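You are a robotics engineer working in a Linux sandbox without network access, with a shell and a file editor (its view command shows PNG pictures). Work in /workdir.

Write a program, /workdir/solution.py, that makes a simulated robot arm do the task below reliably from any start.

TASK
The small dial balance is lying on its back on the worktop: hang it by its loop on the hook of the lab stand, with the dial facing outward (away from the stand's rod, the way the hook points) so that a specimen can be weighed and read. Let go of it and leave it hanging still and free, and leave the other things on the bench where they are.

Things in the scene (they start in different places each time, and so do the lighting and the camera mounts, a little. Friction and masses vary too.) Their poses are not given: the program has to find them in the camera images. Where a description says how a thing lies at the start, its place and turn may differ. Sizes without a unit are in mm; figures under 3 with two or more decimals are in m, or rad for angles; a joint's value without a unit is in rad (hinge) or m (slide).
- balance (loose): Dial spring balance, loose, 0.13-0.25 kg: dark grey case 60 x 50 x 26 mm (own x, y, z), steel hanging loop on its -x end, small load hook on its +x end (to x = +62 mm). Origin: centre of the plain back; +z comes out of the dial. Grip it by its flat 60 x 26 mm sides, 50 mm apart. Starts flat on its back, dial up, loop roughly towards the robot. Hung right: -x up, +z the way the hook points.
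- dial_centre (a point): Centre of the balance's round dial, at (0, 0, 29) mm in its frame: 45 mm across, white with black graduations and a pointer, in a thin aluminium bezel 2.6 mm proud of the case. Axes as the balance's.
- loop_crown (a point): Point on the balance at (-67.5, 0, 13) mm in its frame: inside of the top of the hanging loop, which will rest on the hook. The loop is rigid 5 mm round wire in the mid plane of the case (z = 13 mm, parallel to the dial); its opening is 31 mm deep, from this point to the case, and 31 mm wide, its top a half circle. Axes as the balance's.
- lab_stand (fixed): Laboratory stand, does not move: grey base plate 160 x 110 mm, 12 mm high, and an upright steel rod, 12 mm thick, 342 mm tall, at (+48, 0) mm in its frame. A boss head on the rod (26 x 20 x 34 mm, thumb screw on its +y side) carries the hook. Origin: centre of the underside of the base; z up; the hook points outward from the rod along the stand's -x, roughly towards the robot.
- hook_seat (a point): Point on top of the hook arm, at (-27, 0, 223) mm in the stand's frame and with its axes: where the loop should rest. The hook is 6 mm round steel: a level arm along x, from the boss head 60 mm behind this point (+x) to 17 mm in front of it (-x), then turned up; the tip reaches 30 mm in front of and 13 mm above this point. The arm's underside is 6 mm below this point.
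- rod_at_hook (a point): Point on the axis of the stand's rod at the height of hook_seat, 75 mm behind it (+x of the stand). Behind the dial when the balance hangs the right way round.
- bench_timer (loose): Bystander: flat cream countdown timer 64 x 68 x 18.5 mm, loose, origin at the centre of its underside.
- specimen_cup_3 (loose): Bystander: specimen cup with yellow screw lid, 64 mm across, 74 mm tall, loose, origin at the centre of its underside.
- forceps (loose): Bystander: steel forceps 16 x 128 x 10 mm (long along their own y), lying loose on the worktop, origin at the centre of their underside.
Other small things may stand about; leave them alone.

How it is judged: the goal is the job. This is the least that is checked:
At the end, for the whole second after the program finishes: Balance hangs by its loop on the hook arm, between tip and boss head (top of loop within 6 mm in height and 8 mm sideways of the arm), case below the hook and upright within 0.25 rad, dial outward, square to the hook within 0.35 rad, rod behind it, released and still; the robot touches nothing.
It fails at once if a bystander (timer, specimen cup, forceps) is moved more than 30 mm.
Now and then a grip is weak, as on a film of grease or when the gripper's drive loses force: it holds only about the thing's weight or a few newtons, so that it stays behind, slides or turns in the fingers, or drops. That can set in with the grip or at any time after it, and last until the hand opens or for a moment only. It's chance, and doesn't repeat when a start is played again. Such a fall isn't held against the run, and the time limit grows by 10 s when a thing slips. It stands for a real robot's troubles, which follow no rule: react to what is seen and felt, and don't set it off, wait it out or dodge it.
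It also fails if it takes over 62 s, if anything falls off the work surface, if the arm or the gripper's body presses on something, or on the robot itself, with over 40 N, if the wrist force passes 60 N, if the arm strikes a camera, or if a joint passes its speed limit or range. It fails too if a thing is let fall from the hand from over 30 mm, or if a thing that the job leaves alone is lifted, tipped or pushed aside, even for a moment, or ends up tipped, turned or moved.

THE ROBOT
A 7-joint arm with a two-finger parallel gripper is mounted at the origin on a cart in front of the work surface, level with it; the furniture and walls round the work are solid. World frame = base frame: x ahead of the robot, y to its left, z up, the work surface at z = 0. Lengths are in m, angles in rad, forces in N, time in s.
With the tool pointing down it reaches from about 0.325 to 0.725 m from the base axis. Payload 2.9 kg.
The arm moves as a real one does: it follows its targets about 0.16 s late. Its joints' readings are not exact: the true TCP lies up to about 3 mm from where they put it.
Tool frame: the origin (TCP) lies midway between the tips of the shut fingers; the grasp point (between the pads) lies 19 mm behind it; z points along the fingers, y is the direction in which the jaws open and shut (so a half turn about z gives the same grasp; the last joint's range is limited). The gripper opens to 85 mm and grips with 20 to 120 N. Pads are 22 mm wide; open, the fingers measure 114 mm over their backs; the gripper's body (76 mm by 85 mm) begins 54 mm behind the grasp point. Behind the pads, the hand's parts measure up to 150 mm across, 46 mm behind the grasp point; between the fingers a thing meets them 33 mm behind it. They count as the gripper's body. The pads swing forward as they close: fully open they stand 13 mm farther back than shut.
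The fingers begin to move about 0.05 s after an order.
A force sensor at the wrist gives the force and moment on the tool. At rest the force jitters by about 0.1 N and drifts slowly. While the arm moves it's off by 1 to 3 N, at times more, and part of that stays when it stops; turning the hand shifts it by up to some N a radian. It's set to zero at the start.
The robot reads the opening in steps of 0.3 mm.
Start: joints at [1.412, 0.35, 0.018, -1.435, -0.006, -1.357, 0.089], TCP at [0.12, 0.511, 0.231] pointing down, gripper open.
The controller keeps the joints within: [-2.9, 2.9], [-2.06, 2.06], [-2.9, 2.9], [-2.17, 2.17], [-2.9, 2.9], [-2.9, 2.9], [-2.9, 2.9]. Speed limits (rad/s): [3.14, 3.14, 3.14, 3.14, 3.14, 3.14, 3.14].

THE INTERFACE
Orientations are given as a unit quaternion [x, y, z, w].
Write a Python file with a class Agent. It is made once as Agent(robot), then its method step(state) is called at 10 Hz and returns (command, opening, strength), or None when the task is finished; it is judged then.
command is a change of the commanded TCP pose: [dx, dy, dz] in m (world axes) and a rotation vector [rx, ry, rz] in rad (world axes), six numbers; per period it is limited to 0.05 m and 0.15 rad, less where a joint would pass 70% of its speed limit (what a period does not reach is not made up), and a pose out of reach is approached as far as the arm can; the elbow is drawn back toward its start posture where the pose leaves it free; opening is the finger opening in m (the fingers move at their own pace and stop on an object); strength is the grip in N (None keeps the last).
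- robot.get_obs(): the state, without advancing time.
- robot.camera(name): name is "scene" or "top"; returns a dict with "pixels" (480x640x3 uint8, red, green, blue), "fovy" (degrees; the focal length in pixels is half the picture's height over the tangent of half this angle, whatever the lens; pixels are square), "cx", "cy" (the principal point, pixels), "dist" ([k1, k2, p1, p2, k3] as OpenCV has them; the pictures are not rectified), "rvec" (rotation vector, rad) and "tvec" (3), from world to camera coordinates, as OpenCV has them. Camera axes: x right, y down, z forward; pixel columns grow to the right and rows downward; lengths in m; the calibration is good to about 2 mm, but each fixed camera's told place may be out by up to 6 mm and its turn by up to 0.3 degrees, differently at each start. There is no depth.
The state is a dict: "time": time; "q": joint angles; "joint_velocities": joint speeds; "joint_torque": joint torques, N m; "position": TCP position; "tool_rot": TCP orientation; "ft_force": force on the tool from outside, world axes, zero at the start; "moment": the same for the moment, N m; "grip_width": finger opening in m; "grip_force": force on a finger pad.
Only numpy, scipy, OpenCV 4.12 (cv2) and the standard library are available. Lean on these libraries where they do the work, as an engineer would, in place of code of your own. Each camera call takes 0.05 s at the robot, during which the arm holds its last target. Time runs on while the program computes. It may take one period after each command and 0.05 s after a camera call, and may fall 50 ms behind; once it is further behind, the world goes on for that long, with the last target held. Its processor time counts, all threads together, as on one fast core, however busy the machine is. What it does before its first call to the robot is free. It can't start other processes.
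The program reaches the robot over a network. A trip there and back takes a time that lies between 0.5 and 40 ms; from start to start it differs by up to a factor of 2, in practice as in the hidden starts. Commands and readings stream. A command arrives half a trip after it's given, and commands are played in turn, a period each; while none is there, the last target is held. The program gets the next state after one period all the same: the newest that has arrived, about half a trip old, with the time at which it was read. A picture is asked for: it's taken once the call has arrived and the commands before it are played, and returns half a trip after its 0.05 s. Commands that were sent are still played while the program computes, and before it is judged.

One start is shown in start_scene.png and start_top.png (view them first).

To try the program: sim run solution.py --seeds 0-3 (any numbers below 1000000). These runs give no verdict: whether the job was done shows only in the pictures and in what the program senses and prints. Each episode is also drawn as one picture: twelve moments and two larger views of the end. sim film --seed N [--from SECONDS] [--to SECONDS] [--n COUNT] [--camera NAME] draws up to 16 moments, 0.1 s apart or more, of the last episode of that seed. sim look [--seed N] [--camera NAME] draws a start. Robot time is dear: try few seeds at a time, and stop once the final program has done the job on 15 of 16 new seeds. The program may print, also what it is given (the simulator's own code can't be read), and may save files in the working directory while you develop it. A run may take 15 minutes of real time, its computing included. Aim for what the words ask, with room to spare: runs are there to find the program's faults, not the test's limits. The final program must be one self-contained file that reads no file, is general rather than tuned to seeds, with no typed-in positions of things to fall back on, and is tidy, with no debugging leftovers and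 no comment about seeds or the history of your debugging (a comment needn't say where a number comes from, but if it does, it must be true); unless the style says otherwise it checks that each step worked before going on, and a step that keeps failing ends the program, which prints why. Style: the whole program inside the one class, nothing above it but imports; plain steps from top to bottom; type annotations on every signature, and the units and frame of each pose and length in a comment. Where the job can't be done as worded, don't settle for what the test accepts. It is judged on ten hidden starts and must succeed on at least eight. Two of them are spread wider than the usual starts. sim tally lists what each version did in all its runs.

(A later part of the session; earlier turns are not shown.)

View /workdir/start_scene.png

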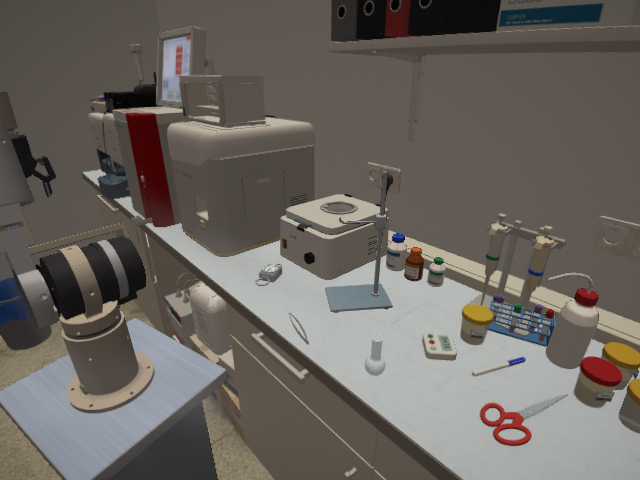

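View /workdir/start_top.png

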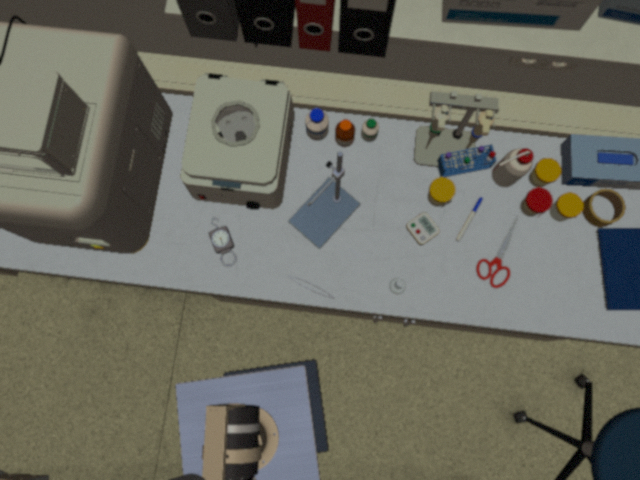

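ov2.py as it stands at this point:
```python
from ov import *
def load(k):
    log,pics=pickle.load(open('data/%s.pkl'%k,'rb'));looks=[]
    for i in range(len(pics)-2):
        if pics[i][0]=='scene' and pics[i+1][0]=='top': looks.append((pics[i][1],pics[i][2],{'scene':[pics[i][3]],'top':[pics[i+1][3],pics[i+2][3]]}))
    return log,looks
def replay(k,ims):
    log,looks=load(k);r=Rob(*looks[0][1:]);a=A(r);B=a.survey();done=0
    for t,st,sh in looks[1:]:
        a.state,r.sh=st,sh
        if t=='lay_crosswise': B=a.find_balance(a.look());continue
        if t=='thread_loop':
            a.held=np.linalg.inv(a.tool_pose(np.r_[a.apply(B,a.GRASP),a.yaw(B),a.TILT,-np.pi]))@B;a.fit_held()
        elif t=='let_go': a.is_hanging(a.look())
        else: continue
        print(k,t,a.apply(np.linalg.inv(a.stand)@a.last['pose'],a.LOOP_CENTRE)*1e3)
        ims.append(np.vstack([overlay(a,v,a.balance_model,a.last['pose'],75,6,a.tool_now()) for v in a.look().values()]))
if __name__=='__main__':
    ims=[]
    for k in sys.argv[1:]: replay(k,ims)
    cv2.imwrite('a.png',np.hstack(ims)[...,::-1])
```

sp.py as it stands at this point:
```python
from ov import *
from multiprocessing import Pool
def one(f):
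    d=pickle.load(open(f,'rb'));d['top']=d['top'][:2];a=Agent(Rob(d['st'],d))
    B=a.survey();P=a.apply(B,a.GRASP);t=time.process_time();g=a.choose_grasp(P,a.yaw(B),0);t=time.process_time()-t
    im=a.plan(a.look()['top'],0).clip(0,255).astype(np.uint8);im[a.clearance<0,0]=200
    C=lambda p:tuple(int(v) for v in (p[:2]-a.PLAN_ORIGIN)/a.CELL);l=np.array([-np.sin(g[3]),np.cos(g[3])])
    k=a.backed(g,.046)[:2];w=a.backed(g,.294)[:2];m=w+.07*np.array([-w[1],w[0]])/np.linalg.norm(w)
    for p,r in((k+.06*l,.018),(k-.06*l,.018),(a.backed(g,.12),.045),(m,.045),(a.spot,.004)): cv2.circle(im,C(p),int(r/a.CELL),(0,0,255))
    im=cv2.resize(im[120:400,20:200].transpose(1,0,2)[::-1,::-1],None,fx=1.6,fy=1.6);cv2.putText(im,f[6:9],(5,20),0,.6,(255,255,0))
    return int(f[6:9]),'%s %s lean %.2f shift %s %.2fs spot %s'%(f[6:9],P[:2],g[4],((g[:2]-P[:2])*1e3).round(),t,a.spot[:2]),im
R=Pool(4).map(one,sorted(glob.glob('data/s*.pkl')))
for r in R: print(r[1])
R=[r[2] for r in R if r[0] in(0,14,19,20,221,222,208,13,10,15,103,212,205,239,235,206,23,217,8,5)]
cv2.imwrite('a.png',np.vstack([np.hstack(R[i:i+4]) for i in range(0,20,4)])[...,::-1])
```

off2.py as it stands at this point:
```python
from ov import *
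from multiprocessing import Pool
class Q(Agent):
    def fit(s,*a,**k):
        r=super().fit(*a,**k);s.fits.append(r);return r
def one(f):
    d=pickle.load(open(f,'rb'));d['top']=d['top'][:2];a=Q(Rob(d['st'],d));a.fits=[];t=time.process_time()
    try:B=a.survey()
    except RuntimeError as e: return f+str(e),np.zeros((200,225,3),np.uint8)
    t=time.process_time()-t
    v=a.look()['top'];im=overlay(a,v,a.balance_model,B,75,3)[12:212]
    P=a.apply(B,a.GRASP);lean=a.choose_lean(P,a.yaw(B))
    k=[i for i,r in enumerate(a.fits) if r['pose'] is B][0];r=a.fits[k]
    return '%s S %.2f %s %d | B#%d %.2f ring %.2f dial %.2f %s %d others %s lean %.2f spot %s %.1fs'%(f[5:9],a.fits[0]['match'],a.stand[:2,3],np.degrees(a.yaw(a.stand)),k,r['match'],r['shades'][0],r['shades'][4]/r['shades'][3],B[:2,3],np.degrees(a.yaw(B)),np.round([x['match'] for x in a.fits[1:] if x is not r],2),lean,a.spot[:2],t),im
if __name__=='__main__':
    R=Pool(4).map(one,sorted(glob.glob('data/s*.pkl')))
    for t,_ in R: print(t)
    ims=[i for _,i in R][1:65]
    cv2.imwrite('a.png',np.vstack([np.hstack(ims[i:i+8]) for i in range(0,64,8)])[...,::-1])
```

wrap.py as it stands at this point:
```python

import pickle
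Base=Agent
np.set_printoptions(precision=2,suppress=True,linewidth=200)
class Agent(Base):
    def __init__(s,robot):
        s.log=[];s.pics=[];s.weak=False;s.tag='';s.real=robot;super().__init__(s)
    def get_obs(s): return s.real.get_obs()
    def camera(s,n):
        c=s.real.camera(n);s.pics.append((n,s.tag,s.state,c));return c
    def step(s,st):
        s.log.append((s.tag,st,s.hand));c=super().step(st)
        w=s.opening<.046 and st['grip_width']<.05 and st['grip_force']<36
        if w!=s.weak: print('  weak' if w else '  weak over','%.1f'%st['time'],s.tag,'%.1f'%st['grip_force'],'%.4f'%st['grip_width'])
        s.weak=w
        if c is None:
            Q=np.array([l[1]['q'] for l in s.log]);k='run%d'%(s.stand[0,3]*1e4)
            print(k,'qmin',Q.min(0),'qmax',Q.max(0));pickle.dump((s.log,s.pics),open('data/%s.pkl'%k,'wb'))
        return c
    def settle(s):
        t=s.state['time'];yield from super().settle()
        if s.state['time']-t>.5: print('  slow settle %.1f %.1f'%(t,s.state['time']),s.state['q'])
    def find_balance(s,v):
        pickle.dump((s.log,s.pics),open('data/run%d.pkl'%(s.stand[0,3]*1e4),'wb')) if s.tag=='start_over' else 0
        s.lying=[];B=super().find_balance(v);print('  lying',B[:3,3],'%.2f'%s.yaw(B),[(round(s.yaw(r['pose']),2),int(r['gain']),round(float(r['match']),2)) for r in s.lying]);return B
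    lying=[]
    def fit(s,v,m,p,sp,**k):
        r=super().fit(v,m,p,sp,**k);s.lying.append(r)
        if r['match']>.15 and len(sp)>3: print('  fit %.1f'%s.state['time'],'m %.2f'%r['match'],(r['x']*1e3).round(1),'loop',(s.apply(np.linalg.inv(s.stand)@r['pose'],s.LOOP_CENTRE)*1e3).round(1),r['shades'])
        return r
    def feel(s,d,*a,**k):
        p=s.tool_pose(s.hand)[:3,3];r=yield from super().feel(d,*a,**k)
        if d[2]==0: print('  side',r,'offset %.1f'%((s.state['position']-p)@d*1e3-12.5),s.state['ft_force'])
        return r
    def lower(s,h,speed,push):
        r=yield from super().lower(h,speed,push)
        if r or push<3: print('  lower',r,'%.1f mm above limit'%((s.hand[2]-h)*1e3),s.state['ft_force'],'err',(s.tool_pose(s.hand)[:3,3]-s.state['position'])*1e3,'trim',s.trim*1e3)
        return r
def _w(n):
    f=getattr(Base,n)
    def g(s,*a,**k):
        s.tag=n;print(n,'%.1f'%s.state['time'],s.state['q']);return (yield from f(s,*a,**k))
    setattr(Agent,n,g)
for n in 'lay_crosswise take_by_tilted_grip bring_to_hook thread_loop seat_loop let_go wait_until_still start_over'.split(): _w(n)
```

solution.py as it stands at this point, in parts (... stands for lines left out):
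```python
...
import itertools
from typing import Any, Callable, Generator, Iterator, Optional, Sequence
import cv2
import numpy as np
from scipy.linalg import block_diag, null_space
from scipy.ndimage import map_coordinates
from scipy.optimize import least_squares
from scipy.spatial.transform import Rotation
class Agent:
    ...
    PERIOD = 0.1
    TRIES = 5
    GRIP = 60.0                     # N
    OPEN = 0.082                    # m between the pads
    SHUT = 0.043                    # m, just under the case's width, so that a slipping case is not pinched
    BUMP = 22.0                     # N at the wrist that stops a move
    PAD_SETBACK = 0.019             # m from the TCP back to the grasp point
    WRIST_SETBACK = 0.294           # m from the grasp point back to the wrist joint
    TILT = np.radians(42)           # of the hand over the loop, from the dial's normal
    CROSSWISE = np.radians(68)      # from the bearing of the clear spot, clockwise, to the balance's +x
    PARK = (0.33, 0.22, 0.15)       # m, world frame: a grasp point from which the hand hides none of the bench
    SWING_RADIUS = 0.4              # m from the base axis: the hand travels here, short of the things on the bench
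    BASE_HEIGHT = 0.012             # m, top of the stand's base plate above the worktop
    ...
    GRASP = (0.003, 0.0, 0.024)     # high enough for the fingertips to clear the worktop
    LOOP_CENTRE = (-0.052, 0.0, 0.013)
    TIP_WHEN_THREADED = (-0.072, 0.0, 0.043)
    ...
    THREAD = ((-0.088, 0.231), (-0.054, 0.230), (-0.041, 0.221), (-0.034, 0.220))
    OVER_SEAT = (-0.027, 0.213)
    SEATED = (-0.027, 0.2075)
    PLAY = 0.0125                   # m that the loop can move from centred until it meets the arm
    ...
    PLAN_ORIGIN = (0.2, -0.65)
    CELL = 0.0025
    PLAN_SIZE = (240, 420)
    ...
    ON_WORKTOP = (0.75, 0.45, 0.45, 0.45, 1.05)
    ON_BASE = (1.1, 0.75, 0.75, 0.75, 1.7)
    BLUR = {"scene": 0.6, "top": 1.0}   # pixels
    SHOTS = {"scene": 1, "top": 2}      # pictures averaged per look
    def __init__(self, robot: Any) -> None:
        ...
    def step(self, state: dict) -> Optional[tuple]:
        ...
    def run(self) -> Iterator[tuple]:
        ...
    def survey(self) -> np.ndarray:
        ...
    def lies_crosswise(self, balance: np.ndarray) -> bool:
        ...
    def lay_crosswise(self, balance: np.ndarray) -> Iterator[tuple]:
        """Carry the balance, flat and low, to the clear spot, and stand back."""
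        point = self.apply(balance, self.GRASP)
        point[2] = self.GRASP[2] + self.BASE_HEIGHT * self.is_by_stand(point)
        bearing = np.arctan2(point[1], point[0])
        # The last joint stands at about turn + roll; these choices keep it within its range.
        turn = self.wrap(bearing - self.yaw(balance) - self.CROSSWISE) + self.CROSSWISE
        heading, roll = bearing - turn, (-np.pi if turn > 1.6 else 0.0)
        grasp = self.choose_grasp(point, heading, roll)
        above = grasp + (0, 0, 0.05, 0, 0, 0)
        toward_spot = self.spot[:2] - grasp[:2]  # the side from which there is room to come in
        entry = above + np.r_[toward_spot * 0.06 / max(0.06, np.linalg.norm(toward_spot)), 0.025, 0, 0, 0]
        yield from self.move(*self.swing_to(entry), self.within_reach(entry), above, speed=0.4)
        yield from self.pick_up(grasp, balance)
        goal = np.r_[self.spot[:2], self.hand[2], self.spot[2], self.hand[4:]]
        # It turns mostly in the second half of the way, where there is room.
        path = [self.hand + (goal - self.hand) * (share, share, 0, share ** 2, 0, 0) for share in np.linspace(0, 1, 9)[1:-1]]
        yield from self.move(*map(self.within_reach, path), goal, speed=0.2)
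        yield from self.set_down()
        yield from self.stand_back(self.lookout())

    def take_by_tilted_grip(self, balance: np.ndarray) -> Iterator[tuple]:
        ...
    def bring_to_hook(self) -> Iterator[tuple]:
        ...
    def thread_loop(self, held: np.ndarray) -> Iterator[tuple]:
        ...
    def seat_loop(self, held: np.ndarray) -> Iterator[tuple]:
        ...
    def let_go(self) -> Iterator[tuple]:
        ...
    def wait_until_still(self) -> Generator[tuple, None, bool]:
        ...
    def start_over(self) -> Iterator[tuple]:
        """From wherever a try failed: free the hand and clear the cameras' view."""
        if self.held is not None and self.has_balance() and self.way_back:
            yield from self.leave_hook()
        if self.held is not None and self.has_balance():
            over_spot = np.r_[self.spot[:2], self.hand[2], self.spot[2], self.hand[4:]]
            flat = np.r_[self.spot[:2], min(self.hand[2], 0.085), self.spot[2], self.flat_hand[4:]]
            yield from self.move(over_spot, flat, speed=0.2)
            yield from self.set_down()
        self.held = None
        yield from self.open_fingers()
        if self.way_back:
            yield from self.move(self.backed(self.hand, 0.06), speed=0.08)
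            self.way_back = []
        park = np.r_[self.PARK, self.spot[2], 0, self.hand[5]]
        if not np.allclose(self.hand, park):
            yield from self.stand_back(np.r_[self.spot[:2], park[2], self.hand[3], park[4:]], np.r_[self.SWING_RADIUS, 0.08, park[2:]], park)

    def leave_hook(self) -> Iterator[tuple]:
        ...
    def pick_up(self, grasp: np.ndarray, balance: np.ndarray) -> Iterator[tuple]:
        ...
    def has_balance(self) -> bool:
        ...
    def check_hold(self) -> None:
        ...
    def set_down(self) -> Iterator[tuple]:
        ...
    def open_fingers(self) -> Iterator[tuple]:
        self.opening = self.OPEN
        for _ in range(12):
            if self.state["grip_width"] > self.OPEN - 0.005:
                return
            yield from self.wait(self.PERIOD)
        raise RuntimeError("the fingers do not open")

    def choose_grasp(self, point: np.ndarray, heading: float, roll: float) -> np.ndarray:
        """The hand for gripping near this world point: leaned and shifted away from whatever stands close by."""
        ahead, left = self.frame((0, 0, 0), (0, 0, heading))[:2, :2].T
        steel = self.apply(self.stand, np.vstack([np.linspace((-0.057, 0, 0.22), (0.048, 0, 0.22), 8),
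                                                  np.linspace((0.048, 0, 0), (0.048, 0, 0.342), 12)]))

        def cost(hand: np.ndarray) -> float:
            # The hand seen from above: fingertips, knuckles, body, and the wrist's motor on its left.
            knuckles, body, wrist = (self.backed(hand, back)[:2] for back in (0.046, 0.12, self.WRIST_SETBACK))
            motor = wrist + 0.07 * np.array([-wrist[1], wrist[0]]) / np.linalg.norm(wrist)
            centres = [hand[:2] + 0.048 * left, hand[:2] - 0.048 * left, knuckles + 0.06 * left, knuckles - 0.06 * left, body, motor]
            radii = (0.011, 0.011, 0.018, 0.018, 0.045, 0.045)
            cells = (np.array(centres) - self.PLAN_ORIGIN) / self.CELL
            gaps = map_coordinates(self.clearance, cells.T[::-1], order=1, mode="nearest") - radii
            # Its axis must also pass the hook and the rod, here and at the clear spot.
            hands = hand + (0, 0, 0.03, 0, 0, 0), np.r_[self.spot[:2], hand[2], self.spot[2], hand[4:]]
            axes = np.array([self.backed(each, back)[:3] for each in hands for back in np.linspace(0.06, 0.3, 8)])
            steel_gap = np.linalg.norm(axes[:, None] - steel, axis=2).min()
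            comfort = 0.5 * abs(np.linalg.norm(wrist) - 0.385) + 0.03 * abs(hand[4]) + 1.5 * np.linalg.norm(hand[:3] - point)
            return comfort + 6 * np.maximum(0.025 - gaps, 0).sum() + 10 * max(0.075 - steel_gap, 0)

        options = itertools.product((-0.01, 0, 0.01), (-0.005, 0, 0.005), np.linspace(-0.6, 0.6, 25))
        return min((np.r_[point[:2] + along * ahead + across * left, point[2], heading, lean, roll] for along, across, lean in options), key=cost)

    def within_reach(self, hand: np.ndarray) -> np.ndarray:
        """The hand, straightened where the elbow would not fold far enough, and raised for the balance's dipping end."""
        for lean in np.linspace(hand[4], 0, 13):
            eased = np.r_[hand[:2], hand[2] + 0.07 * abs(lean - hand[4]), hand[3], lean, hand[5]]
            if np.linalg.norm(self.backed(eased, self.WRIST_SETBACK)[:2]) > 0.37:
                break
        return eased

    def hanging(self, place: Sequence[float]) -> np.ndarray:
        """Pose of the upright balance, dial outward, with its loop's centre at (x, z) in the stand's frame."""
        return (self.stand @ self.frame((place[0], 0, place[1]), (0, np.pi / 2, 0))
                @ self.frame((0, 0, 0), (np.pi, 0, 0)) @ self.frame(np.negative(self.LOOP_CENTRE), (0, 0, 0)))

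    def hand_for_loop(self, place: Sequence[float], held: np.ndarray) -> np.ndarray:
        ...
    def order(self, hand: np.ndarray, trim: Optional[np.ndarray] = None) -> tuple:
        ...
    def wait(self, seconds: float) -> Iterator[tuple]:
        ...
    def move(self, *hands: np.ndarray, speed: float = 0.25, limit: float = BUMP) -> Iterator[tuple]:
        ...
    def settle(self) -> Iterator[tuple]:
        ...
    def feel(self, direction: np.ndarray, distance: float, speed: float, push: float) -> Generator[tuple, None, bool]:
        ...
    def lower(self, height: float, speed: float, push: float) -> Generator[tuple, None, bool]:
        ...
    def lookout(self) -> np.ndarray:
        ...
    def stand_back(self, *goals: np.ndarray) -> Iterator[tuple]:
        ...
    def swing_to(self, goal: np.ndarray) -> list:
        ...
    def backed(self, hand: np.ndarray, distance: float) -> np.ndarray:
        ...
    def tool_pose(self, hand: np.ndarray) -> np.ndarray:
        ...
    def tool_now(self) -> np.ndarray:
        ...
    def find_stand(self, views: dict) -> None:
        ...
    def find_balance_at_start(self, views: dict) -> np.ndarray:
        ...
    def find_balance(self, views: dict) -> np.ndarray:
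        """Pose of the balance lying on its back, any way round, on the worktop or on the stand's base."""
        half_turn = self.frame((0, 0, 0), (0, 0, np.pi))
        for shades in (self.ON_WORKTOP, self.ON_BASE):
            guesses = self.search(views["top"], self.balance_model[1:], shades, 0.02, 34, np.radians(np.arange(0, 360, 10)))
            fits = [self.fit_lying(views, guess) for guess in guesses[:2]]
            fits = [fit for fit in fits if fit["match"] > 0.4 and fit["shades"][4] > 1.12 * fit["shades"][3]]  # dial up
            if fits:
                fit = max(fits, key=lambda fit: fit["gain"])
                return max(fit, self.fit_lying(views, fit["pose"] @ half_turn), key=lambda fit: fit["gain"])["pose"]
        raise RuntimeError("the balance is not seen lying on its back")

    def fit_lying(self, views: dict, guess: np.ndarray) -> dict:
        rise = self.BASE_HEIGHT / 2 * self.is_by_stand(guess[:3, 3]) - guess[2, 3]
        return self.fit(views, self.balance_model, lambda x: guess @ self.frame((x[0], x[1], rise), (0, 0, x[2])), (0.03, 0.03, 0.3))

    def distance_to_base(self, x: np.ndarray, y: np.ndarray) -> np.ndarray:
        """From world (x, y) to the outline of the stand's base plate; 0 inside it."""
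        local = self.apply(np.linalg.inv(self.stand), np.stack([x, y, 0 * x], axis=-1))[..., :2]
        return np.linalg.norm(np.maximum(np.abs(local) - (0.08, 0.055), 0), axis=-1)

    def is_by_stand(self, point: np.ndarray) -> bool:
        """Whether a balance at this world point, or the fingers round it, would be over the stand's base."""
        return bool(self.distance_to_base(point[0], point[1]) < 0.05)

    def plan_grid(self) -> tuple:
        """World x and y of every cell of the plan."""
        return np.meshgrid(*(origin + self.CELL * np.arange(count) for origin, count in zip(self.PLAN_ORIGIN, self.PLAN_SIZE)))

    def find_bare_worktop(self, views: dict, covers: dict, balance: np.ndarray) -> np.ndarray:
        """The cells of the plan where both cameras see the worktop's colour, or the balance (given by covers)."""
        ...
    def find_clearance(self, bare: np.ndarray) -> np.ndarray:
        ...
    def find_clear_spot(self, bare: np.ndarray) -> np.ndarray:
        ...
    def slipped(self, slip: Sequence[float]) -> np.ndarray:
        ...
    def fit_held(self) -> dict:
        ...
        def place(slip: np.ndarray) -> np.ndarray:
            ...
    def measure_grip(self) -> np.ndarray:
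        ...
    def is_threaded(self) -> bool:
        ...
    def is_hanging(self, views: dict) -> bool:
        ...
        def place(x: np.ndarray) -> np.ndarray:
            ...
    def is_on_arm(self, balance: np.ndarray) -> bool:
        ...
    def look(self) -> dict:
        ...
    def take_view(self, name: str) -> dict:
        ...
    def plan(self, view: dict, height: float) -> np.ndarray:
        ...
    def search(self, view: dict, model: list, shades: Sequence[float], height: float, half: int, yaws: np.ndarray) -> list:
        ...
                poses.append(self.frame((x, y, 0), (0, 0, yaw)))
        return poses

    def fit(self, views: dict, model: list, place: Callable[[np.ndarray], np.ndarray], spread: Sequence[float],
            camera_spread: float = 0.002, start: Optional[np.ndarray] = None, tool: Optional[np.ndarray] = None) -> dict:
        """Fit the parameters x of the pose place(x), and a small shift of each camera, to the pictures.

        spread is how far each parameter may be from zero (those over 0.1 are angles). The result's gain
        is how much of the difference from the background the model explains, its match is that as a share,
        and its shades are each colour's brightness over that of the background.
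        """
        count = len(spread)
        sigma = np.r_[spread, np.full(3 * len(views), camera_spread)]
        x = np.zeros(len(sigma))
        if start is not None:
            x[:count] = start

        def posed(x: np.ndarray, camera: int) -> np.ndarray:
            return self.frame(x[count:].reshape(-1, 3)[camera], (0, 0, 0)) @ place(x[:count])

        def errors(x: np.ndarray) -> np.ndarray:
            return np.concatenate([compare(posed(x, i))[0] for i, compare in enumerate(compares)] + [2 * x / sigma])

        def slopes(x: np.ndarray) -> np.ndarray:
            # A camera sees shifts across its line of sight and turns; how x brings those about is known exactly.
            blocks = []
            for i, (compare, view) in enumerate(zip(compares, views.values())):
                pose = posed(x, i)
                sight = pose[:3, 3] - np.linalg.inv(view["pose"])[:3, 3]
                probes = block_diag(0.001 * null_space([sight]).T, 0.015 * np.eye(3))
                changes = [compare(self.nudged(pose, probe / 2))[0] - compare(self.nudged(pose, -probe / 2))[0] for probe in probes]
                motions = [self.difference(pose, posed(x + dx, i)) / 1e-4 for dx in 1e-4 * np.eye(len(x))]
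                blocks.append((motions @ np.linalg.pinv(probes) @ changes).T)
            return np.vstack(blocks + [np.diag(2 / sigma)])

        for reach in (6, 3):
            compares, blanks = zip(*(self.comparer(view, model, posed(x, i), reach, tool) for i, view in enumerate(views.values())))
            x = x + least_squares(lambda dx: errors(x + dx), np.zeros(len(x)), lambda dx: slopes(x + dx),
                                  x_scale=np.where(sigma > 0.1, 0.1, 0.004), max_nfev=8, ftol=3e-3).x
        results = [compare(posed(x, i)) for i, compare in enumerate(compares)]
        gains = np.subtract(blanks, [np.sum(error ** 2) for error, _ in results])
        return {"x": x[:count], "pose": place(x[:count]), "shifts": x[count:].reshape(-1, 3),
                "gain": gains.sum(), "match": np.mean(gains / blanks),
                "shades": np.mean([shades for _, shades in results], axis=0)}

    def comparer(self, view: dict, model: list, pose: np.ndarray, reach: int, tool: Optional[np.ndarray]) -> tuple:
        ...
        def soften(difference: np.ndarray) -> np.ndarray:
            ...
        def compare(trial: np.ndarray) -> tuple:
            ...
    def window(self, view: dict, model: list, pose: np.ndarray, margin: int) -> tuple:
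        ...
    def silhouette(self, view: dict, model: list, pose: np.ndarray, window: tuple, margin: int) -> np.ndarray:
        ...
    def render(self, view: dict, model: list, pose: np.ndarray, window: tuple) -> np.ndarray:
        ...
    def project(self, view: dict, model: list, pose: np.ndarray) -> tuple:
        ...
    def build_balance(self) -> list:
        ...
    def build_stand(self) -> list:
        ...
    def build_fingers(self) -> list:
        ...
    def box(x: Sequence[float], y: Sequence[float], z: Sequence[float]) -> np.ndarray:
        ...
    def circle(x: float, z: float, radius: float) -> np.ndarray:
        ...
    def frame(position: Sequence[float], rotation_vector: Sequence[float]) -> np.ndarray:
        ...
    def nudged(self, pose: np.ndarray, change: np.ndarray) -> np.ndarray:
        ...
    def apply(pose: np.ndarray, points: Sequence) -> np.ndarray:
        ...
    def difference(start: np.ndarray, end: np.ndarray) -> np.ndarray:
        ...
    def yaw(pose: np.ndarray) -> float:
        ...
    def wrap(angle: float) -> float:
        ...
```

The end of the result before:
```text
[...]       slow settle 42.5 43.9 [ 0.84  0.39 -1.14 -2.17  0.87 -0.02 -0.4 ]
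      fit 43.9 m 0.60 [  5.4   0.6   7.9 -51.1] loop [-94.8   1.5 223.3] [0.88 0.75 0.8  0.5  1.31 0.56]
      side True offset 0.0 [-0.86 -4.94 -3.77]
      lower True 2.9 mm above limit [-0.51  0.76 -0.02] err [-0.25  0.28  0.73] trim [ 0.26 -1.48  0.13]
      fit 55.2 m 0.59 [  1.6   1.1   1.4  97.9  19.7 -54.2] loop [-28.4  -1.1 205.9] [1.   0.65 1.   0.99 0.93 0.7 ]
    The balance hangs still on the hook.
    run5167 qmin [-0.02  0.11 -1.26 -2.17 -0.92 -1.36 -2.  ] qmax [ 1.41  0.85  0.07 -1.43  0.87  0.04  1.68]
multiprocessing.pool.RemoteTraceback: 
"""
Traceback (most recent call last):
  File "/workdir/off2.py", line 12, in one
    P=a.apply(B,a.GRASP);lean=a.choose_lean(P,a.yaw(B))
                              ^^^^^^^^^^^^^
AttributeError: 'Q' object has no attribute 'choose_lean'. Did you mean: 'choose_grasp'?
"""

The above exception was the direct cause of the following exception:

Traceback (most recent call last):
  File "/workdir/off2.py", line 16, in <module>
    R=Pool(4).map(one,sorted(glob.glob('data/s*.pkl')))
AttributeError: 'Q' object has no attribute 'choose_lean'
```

```bash
cd /workdir; sed -i 's/a.choose_lean(P,a.yaw(B))/a.choose_grasp(P,a.yaw(B),0)[4]/' off2.py; OMP_NUM_THREADS=1 OPENBLAS_NUM_THREADS=1 python3 off2.py | sed 's/S .*| //; s/others.*//; s/dial [0-9.]*//' | paste - - -; python3 - <<'E'
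from ov2 import *
log,looks=load('run5504')
for t,s,h in log[::4]:
    if s['time']>29: print(t,round(s['time'],1),h,s['q'].round(2),s['ft_force'].round(),round(s['grip_width']*1e3))
ims=[]
for t,st,sh in looks[-2:]:
    ims.append(np.hstack([cv2.resize(sh['scene'][0]['pixels'][240:330,300:420],None,fx=7,fy=7,interpolation=2),cv2.resize(sh['top'][0]['pixels'][170:260,250:370],None,fx=7,fy=7,interpolation=2)]))
cv2.imwrite('a.png',np.vstack(ims)[...,::-1])
E
sim film --seed 220 --from 41.4 --to 43.6 --n 12 --camera top
```

View /workdir/a.png

View /workdir/pics/part_3_220.png

```text
s000 B#1 0.71 ring 0.74  [0.544 0.1  ] 30 	s001 B#1 0.76 ring 0.68  [0.495 0.03 ] 12 	s002 B#1 0.74 ring 0.66  [0.492 0.053] -1 
s003 B#1 0.71 ring 0.68  [0.446 0.024] -27 	s004 B#1 0.70 ring 0.67  [0.496 0.033] -12 	s005 B#1 0.70 ring 0.69  [ 0.453 -0.065] -37 
s006 B#1 0.71 ring 0.72  [0.532 0.078] 8 	s007 B#1 0.71 ring 0.67  [0.469 0.052] 12 	s008 B#1 0.67 ring 0.75  [ 0.489 -0.141] -22 
s009 B#1 0.65 ring 0.68  [0.518 0.062] 41 	s010 B#1 0.76 ring 0.72  [ 0.47  -0.197] 34 	s011 B#1 0.72 ring 0.72  [0.473 0.001] -9 
s012 B#1 0.68 ring 0.75  [0.484 0.019] -16 	s013 B#1 0.71 ring 0.72  [0.473 0.084] -43 	s014 B#1 0.70 ring 0.73  [0.543 0.109] 42 
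s015 B#1 0.67 ring 0.77  [ 0.445 -0.213] -7 	s016 B#1 0.66 ring 0.70  [ 0.458 -0.086] 33 	s017 B#1 0.71 ring 0.70  [ 0.452 -0.077] 21 
s018 B#1 0.75 ring 0.69  [0.513 0.052] 26 	s019 B#1 0.68 ring 0.81  [0.456 0.141] 9 	s020 B#1 0.70 ring 0.85  [ 0.499 -0.072] 48 
s021 B#1 0.69 ring 0.65  [0.483 0.036] -41 	s022 B#1 0.70 ring 0.77  [0.501 0.073] 12 	s023 B#1 0.74 ring 0.66  [0.475 0.09 ] -22 
s103 B#1 0.65 ring 0.70  [ 0.497 -0.103] 14 	s200 B#1 0.70 ring 0.66  [0.487 0.052] -13 	s201 B#1 0.66 ring 0.69  [0.506 0.084] 31 
s202 B#1 0.75 ring 0.66  [0.484 0.044] 19 	s203 B#1 0.73 ring 0.74  [0.473 0.087] -14 	s204 B#1 0.72 ring 0.75  [ 0.48  -0.074] 13 
s205 B#1 0.76 ring 0.80  [ 0.478 -0.187] -35 	s206 B#1 0.70 ring 0.74  [ 0.493 -0.063] 48 	s207 B#1 0.69 ring 0.77  [0.506 0.064] 15 
s208 B#1 0.72 ring 0.64  [0.533 0.068] 55 	s209 B#1 0.72 ring 0.76  [0.505 0.083] 23 	s210 B#1 0.71 ring 0.74  [0.5   0.072] 6 
s211 B#1 0.74 ring 0.73  [0.478 0.03 ] -9 	s212 B#1 0.75 ring 0.68  [ 0.479 -0.216] -2 	s213 B#1 0.71 ring 0.76  [0.495 0.063] -5 
s214 B#1 0.68 ring 0.68  [0.484 0.023] -41 	s215 B#1 0.72 ring 0.65  [0.485 0.001] 35 	s216 B#1 0.73 ring 0.73  [0.502 0.037] 13 
s217 B#1 0.72 ring 0.65  [0.499 0.105] 13 	s218 B#1 0.72 ring 0.69  [ 0.458 -0.101] 0 	s219 B#1 0.71 ring 0.71  [0.469 0.002] -17 
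s220 B#1 0.73 ring 0.70  [0.517 0.047] 36 	s221 B#1 0.74 ring 0.74  [0.497 0.124] -2 	s222 B#1 0.69 ring 0.72  [0.485 0.119] -33 
s223 B#1 0.78 ring 0.69  [ 0.492 -0.032] 37 	s224 B#1 0.69 ring 0.68  [0.497 0.045] 36 	s225 B#1 0.71 ring 0.72  [0.499 0.091] 2 
s226 B#1 0.70 ring 0.78  [0.507 0.013] 13 	s227 B#1 0.74 ring 0.78  [ 0.468 -0.174] 1 	s228 B#1 0.76 ring 0.72  [0.509 0.038] 21 
s229 B#1 0.76 ring 0.77  [0.502 0.073] -12 	s230 B#1 0.73 ring 0.71  [0.493 0.01 ] 10 	s231 B#1 0.76 ring 0.70  [0.502 0.046] 11 
s232 B#1 0.70 ring 0.82  [0.481 0.047] -4 	s233 B#1 0.72 ring 0.80  [0.495 0.075] -7 	s234 B#1 0.74 ring 0.84  [0.49  0.072] -18 
s235 B#1 0.74 ring 0.73  [ 0.506 -0.168] -11 	s236 B#1 0.63 ring 0.74  [0.479 0.068] 36 	s237 B#1 0.75 ring 0.65  [0.482 0.043] 19 
s238 B#1 0.74 ring 0.75  [ 0.474 -0.065] -25 	s239 B#1 0.65 ring 0.68  [ 0.499 -0.081] -20 	
lay_crosswise 30.4 [ 0.341  0.199  0.155 -1.329  0.    -0.197] [ 1.03  0.3  -0.39 -1.84  0.16 -1.09  1.79] [-1.  1.  0.] 82
lay_crosswise 30.8 [ 0.381  0.115  0.168 -1.897  0.    -0.986] [ 0.86  0.27 -0.38 -1.83  0.12 -1.12  1.49] [ 1.  0. -0.] 82
lay_crosswise 31.2 [ 0.397  0.022  0.158 -2.465  0.    -1.774] [ 0.64  0.26 -0.37 -1.85  0.08 -1.11  1.06] [1. 2. 0.] 82
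lay_crosswise 31.6 [ 0.391 -0.071  0.148 -3.033  0.    -2.563] [ 0.42  0.26 -0.36 -1.89  0.05 -1.06  0.64] [-0.  0.  1.] 82
lay_crosswise 32.0 [ 0.406 -0.15   0.135 -3.45  -0.134 -3.142] [ 0.2   0.25 -0.37 -1.93  0.03 -0.99  0.22] [-1.  1.  0.] 82
lay_crosswise 32.4 [ 0.503 -0.197  0.109 -3.45  -0.56  -3.142] [ 0.17  0.3  -0.39 -2.03  0.01 -0.45  0.17] [-0.  0.  0.] 82
lay_crosswise 32.8 [ 0.512 -0.244  0.086 -3.45  -0.6   -3.142] [-0.11  0.38 -0.22 -2.07  0.06 -0.12  0.01] [ 0. -2. -0.] 82
lay_crosswise 33.2 [ 0.512 -0.244  0.086 -3.45  -0.6   -3.142] [-0.16  0.4  -0.19 -2.07  0.09 -0.1  -0.02] [-0.  0. -0.] 82
lay_crosswise 33.6 [ 0.512 -0.244  0.086 -3.45  -0.6   -3.142] [-0.33  0.38 -0.04 -2.07  0.1  -0.1  -0.12] [-1. -1. -0.] 82
lay_crosswise 34.0 [ 0.512 -0.244  0.069 -3.45  -0.6   -3.142] [-0.37  0.37  0.01 -2.07  0.12 -0.1  -0.16] [-1.  0.  1.] 82
lay_crosswise 34.4 [ 0.512 -0.244  0.039 -3.45  -0.6   -3.142] [-0.39  0.44  0.03 -2.08  0.15 -0.02 -0.19] [ 0.  0. -0.] 82
lay_crosswise 34.8 [ 0.512 -0.244  0.036 -3.45  -0.6   -3.142] [-0.41  0.46  0.04 -2.09  0.17  0.02 -0.22] [-2.  0. 10.] 82
lay_crosswise 35.2 [ 0.512 -0.244  0.036 -3.45  -0.6   -3.142] [-0.41  0.46  0.04 -2.08  0.17  0.03 -0.23] [ 0. -0. 20.] 64
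start_over 35.6 [ 0.512 -0.244  0.047 -3.45  -0.6   -3.142] [-0.4   0.47  0.04 -2.09  0.2   0.01 -0.24] [1. 1. 1.] 82
start_over 36.0 [ 0.494 -0.148  0.102 -3.45  -0.364 -3.142] [-0.12  0.4  -0.19 -2.02  0.18 -0.25 -0.1 ] [ 0. -0. -1.] 82
start_over 36.4 [ 0.47  -0.027  0.141 -3.45  -0.067 -3.142] [ 0.23  0.36 -0.32 -1.87  0.08 -0.75  0.23] [-1.  1.  0.] 82
start_over 36.8 [ 0.456  0.011  0.15  -3.138  0.    -3.142] [ 0.3   0.35 -0.21 -1.76  0.07 -1.05  0.25] [ 0.  0. -0.] 82
start_over 37.2 [ 0.445  0.025  0.15  -2.741  0.    -3.142] [ 0.27  0.3  -0.13 -1.8   0.03 -1.04 -0.07] [-0.  0.  1.] 82
start_over 37.6 [ 0.433  0.039  0.15  -2.344  0.    -3.142] [ 0.25  0.26 -0.06 -1.85  0.01 -1.03 -0.41] [-0.  0.  0.] 82
start_over 38.0 [ 0.422  0.053  0.15  -1.947  0.    -3.142] [ 0.24  0.23 -0.01 -1.89 -0.01 -1.01 -0.76] [-0.  0.  0.] 82
start_over 38.4 [ 0.41   0.067  0.15  -1.55   0.    -3.142] [ 0.24  0.2   0.03 -1.93 -0.01 -1.   -1.12] [ 0. -0.  0.] 82
start_over 38.8 [ 0.395  0.09   0.15  -1.187  0.    -3.142] [ 0.24  0.17  0.06 -1.96 -0.01 -1.   -1.48] [-1. -0.  0.] 82
start_over 39.2 [ 0.337  0.205  0.15  -1.187  0.    -3.142] [ 0.41  0.13  0.13 -2.01 -0.02 -0.99 -1.37] [-0. -0.  0.] 82
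start_over 39.6 [ 0.33   0.22   0.15  -1.187  0.    -3.142] [ 0.56  0.12  0.17 -2.01 -0.03 -0.99 -1.2 ] [-0.  1. -0.] 82
picture: /workdir/pics/part_3_220.png
```

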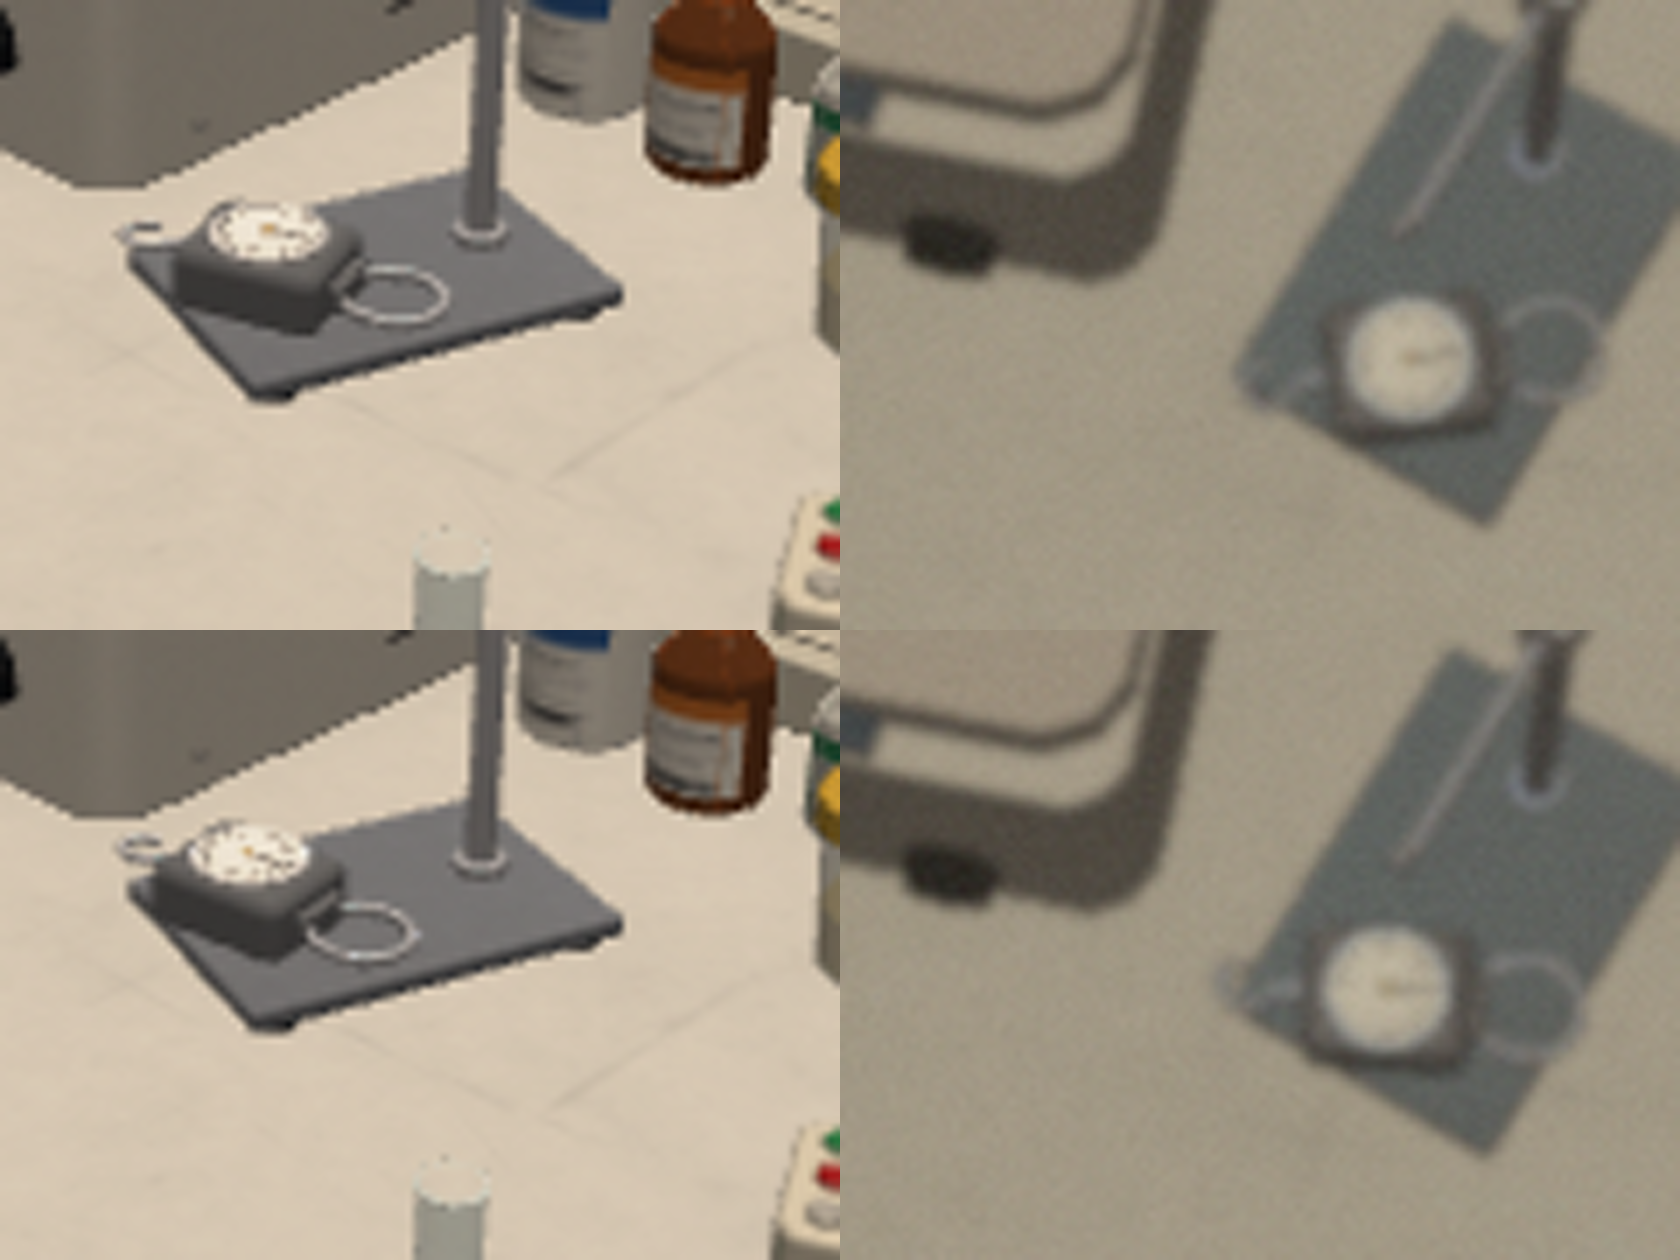

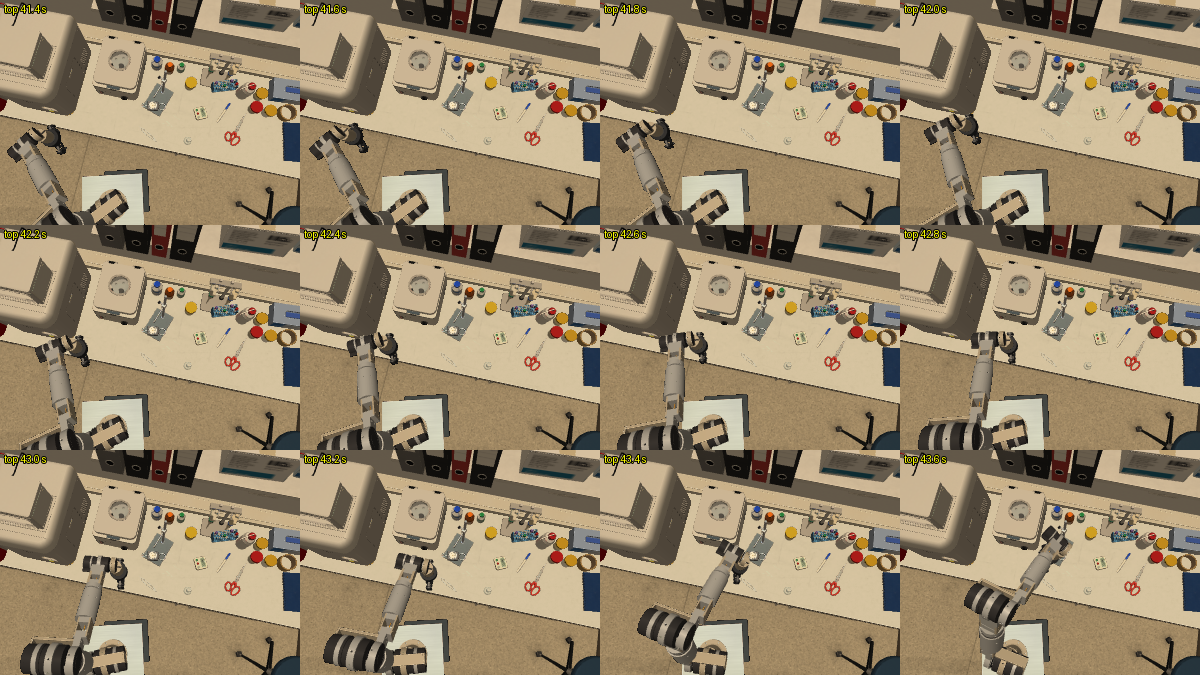

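```bash
cd /workdir; python3 - <<'E'
s=open('solution.py').read()
def rep(a,b):
    global s
    assert s.count(a)==1,a
    s=s.replace(a,b)
def between(a,b,new):
    global s
    i=s.index(a);j=s.index(b,i);s=s[:i]+new+s[j:]
between("        half_turn = self.frame","    def distance_to_base",'''        turns = [self.frame((0, 0, 0), (0, 0, yaw)) for yaw in np.radians(np.arange(0, 360, 10))]
        for shades in (self.ON_WORKTOP, self.ON_BASE):
            for guess in self.search(views["top"], self.balance_model[1:], shades, 0.02, 34, np.radians(np.arange(0, 360, 10)))[:3]:
                rough = self.fit_lying(views, guess)
                if rough["match"] < 0.3:
                    continue
                # The case is nearly square: try every way round, on the same pixels.
                compares = [self.comparer(view, self.balance_model, rough["pose"], 22, None)[0] for view in views.values()]
                turn = min(turns, key=lambda turn: sum(np.sum(compare(rough["pose"] @ turn)[0] ** 2) for compare in compares))
                fit = self.fit_lying(views, rough["pose"] @ turn)
                if fit["match"] > 0.45 and fit["shades"][4] > 1.12 * fit["shades"][3]:  # the dial is up
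                    return fit["pose"]
        raise RuntimeError("the balance is not seen lying on its back")

    def fit_lying(self, views: dict, guess: np.ndarray) -> dict:
        rise = self.BASE_HEIGHT * (self.distance_to_base(guess[0, 3], guess[1, 3]) == 0) - guess[2, 3]
        return self.fit(views, self.balance_model, lambda x: guess @ self.frame((x[0], x[1], rise), (0, 0, x[2])), (0.03, 0.03, 0.3))

''')
between("    def is_by_stand","    def plan_grid","")
rep("        point[2] = self.GRASP[2] + self.BASE_HEIGHT * self.is_by_stand(point)\n","        if self.distance_to_base(point[0], point[1]) < 0.05:  # the fingertips must clear the stand's base\n            point[2] = self.GRASP[2] + self.BASE_HEIGHT\n")
rep('''        gains = np.subtract(blanks, [np.sum(error ** 2) for error, _ in results])
''','')
rep('''"gain": gains.sum(), "match": np.mean(gains / blanks),''','''"match": np.mean([1 - np.sum(error ** 2) / blank for (error, _), blank in zip(results, blanks)]),''')
rep('''The result's gain
        is how much of the difference from the background the model explains, its match is that as a share,
        and its shades are each colour's brightness over that of the background.''','''The result's match
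        is the share of the difference from the background that the model explains, and its shades are each
        colour's brightness over that of the background.''')
between("    def choose_grasp","    def within_reach",'''    def choose_grasp(self, point: np.ndarray, heading: float, roll: float) -> np.ndarray:
        """The hand for gripping near this world point: leaned and shifted away from whatever stands close by."""
        ahead, left = self.frame((0, 0, 0), (0, 0, heading))[:2, :2].T
        turn = np.arctan2(point[1], point[0]) - heading
        steel = self.apply(self.stand, np.vstack([np.linspace((-0.057, 0, 0.22), (0.048, 0, 0.22), 8),
                                                  np.linspace((0.048, 0, 0), (0.048, 0, 0.342), 12)]))

        def cost(hand: np.ndarray) -> float:
            # The hand seen from above: fingertips, knuckles, body, and the wrist's motor on its left.
            knuckles, body, wrist = (self.backed(hand, back)[:2] for back in (0.046, 0.12, self.WRIST_SETBACK))
            motor = wrist + 0.07 * np.array([-wrist[1], wrist[0]]) / np.linalg.norm(wrist)
            centres = [hand[:2] + 0.048 * left, hand[:2] - 0.048 * left, knuckles + 0.06 * left, knuckles - 0.06 * left, body, motor]
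            radii = (0.011, 0.011, 0.018, 0.018, 0.045, 0.045)
            cells = (np.array(centres) - self.PLAN_ORIGIN) / self.CELL
            gaps = map_coordinates(self.clearance, cells.T[::-1], order=1, mode="nearest") - radii
            # Its axis must also pass the hook and the rod, here and at the clear spot.
            hands = hand + (0, 0, 0.03, 0, 0, 0), np.r_[self.spot[:2], hand[2], self.spot[2], hand[4:]]
            axes = np.array([self.backed(each, back)[:3] for each in hands for back in np.linspace(0.06, 0.3, 8)])
            steel_gap = np.linalg.norm(axes[:, None] - steel, axis=2).min()
            last_joint = turn + roll + 1.8 * hand[4] * np.sin(turn)  # roughly
            if gaps[:-1].min() < -0.008 or steel_gap < 0.055 or abs(last_joint) > 2.7:
                return np.inf
            comfort = 0.5 * abs(np.linalg.norm(wrist) - 0.385) + 0.03 * abs(hand[4]) + 1.5 * np.linalg.norm(hand[:3] - point)
            return comfort + 6 * np.maximum(0.025 - gaps, 0).sum() + 10 * max(0.075 - steel_gap, 0)

        options = itertools.product((-0.01, 0, 0.01), (-0.005, 0, 0.005), np.linspace(-0.6, 0.6, 25))
        best = min((np.r_[point[:2] + along * ahead + across * left, point[2], heading, lean, roll] for along, across, lean in options), key=cost)
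        if np.isinf(cost(best)):
            raise RuntimeError("there is no room for the hand round the balance")
        return best

''')
rep("        yield from self.move(*self.swing_to(entry), self.within_reach(entry), above, speed=0.4)\n","        yield from self.move(*self.swing_to(entry), speed=0.45)\n        yield from self.move(self.within_reach(entry), above, speed=0.18)\n")
rep("np.r_[self.spot[:2], park[2], self.hand[3], park[4:]], np.r_[self.SWING_RADIUS, 0.08, park[2:]], park)","over_spot, np.r_[self.SWING_RADIUS, 0.08, park[2:]], park)")
rep("        if not np.allclose(self.hand, park):\n","        if not np.allclose(self.hand, park):\n            over_spot = np.r_[self.spot[:2], park[2], self.hand[3], park[4:]]\n")
open('solution.py','w').write(s)
w=open('wrap.py').read().replace("int(r['gain']),","");open('wrap.py','w').write(w)
E
cat > fl.py <<'E'
from ov2 import *
from multiprocessing import Pool
def one(f):
    try: log,looks=load(f[5:-4])
    except Exception: return ''
    r=Rob(*looks[0][1:]);a=Agent(r);a.survey();out=f
    for t,st,sh in looks[1:]:
        if t in('lay_crosswise','start_over'):
            a.state,r.sh=st,sh;t0=time.process_time()
            try:
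                B=a.find_balance(a.look());out+=' | %s %s %.2f %.1fs'%(t[:3],B[:3,3],a.yaw(B),time.process_time()-t0)
                P=a.apply(B,a.GRASP);b=np.arctan2(P[1],P[0]);tu=a.wrap(b-a.yaw(B)-a.CROSSWISE)+a.CROSSWISE
                if t[0]=='s': out+=' lean %.2f'%a.choose_grasp(P,b-tu,-np.pi*(tu>1.6))[4]
            except RuntimeError as e: out+=' | '+str(e)[:18]
    return out
for o in Pool(4).map(one,sorted(glob.glob('data/run*.pkl'))): print(o)
E
export OMP_NUM_THREADS=1 OPENBLAS_NUM_THREADS=1; python3 fl.py;  python3 sp.py | awk '{for(i=1;i<=NF;i++)if($i=="lean")printf "%s:%s ",$1,$(i+1)}'
```

```text
data/run4878.pkl | sta [ 0.45  -0.071  0.   ] -0.60 1.0s lean 0.30 | lay [ 0.444 -0.053  0.   ] -1.30 0.9s
data/run4949.pkl | lay [ 0.45  -0.058  0.   ] -1.26 0.9s
data/run5087.pkl | lay [ 0.45  -0.007  0.   ] -1.17 0.9s
data/run5138.pkl | sta [ 0.469 -0.012  0.   ] -0.89 0.9s lean 0.55 | lay [0.46  0.001 0.   ] -1.20 0.9s
data/run5167.pkl | lay [ 0.45  -0.002  0.   ] -1.20 0.9s | sta [ 0.451 -0.017  0.   ] -1.89 0.9s lean -0.10 | lay [0.447 0.004 0.   ] -1.14 0.9s
data/run5233.pkl | lay [0.46  0.001 0.   ] -1.19 1.0s | sta [ 0.459 -0.001  0.   ] -1.15 0.9s lean 0.35
data/run5264.pkl | lay [0.462 0.    0.   ] -1.17 1.0s
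data/run5274.pkl | lay [ 0.442 -0.125  0.   ] -1.47 1.0s
data/run5359.pkl | lay [ 0.442 -0.066  0.   ] -1.30 1.0s | the balance is not | the balance is not | the balance is not | the balance is not
data/run5362.pkl | lay [0.46  0.026 0.   ] -1.10 1.0s
data/run5367.pkl | lay [ 0.457 -0.04   0.   ] -1.25 1.0s | sta [ 0.461 -0.038  0.   ] -1.24 1.0s lean 0.35
data/run5504.pkl | lay [0.466 0.005 0.   ] -1.16 0.9s | sta [ 0.512 -0.245  0.012] 1.66 2.2s lean -0.55 | sta [ 0.513 -0.237  0.012] 1.45 1.1s lean 0.45
data/run5513.pkl | lay [ 0.438 -0.11   0.   ] -1.36 1.0s
data/run5573.pkl | lay [ 0.448 -0.078  0.   ] -1.30 1.0s
data/run5644.pkl | lay [0.465 0.004 0.   ] -1.11 0.9s
data/run5650.pkl | lay [ 0.466 -0.005  0.   ] -1.18 1.0s
data/run5655.pkl | lay [ 0.459 -0.103  0.   ] -1.40 0.9s
data/run5692.pkl | sta [0.48  0.096 0.   ] 0.38 0.8s lean 0.40 | lay [ 0.443 -0.063  0.   ] -1.30 1.0s
data/run5733.pkl | lay [ 0.463 -0.001  0.   ] -1.15 1.0s | sta [ 0.46  -0.002  0.   ] -1.12 0.9s lean 0.40 | sta [ 0.46  -0.002  0.   ] -1.07 0.9s lean 0.45
data/run5745.pkl | lay [ 0.459 -0.004  0.   ] -1.13 0.9s
data/run5768.pkl | lay [ 0.44  -0.113  0.   ] -1.42 0.9s

data/run5913.pkl | lay [0.459 0.009 0.   ] -1.14 0.9s
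000:0.60 001:0.40 002:0.40 003:0.25 004:0.40 005:0.30 006:0.55 007:0.30 008:0.45 009:0.60 010:0.60 011:0.30 012:0.40 013:0.60 014:0.60 015:0.40 016:0.45 017:0.30 018:0.50 019:0.35 020:0.60 021:0.60 022:0.45 023:0.45 103:0.50 200:0.40 201:0.50 202:0.35 203:0.40 204:0.40 205:0.50 206:0.60 207:0.45 208:0.60 209:0.45 210:0.45 211:0.35 212:0.55 213:0.40 214:0.60 215:0.45 216:0.45 217:0.45 218:0.30 219:0.30 220:0.60 221:0.55 222:0.30 223:0.60 224:0.50 225:0.45 226:0.45 227:0.45 228:0.50 229:0.50 230:0.40 231:0.45 232:0.35 233:0.45 234:0.45 235:0.55 236:0.40 237:0.35 238:0.35 239:0.45
```

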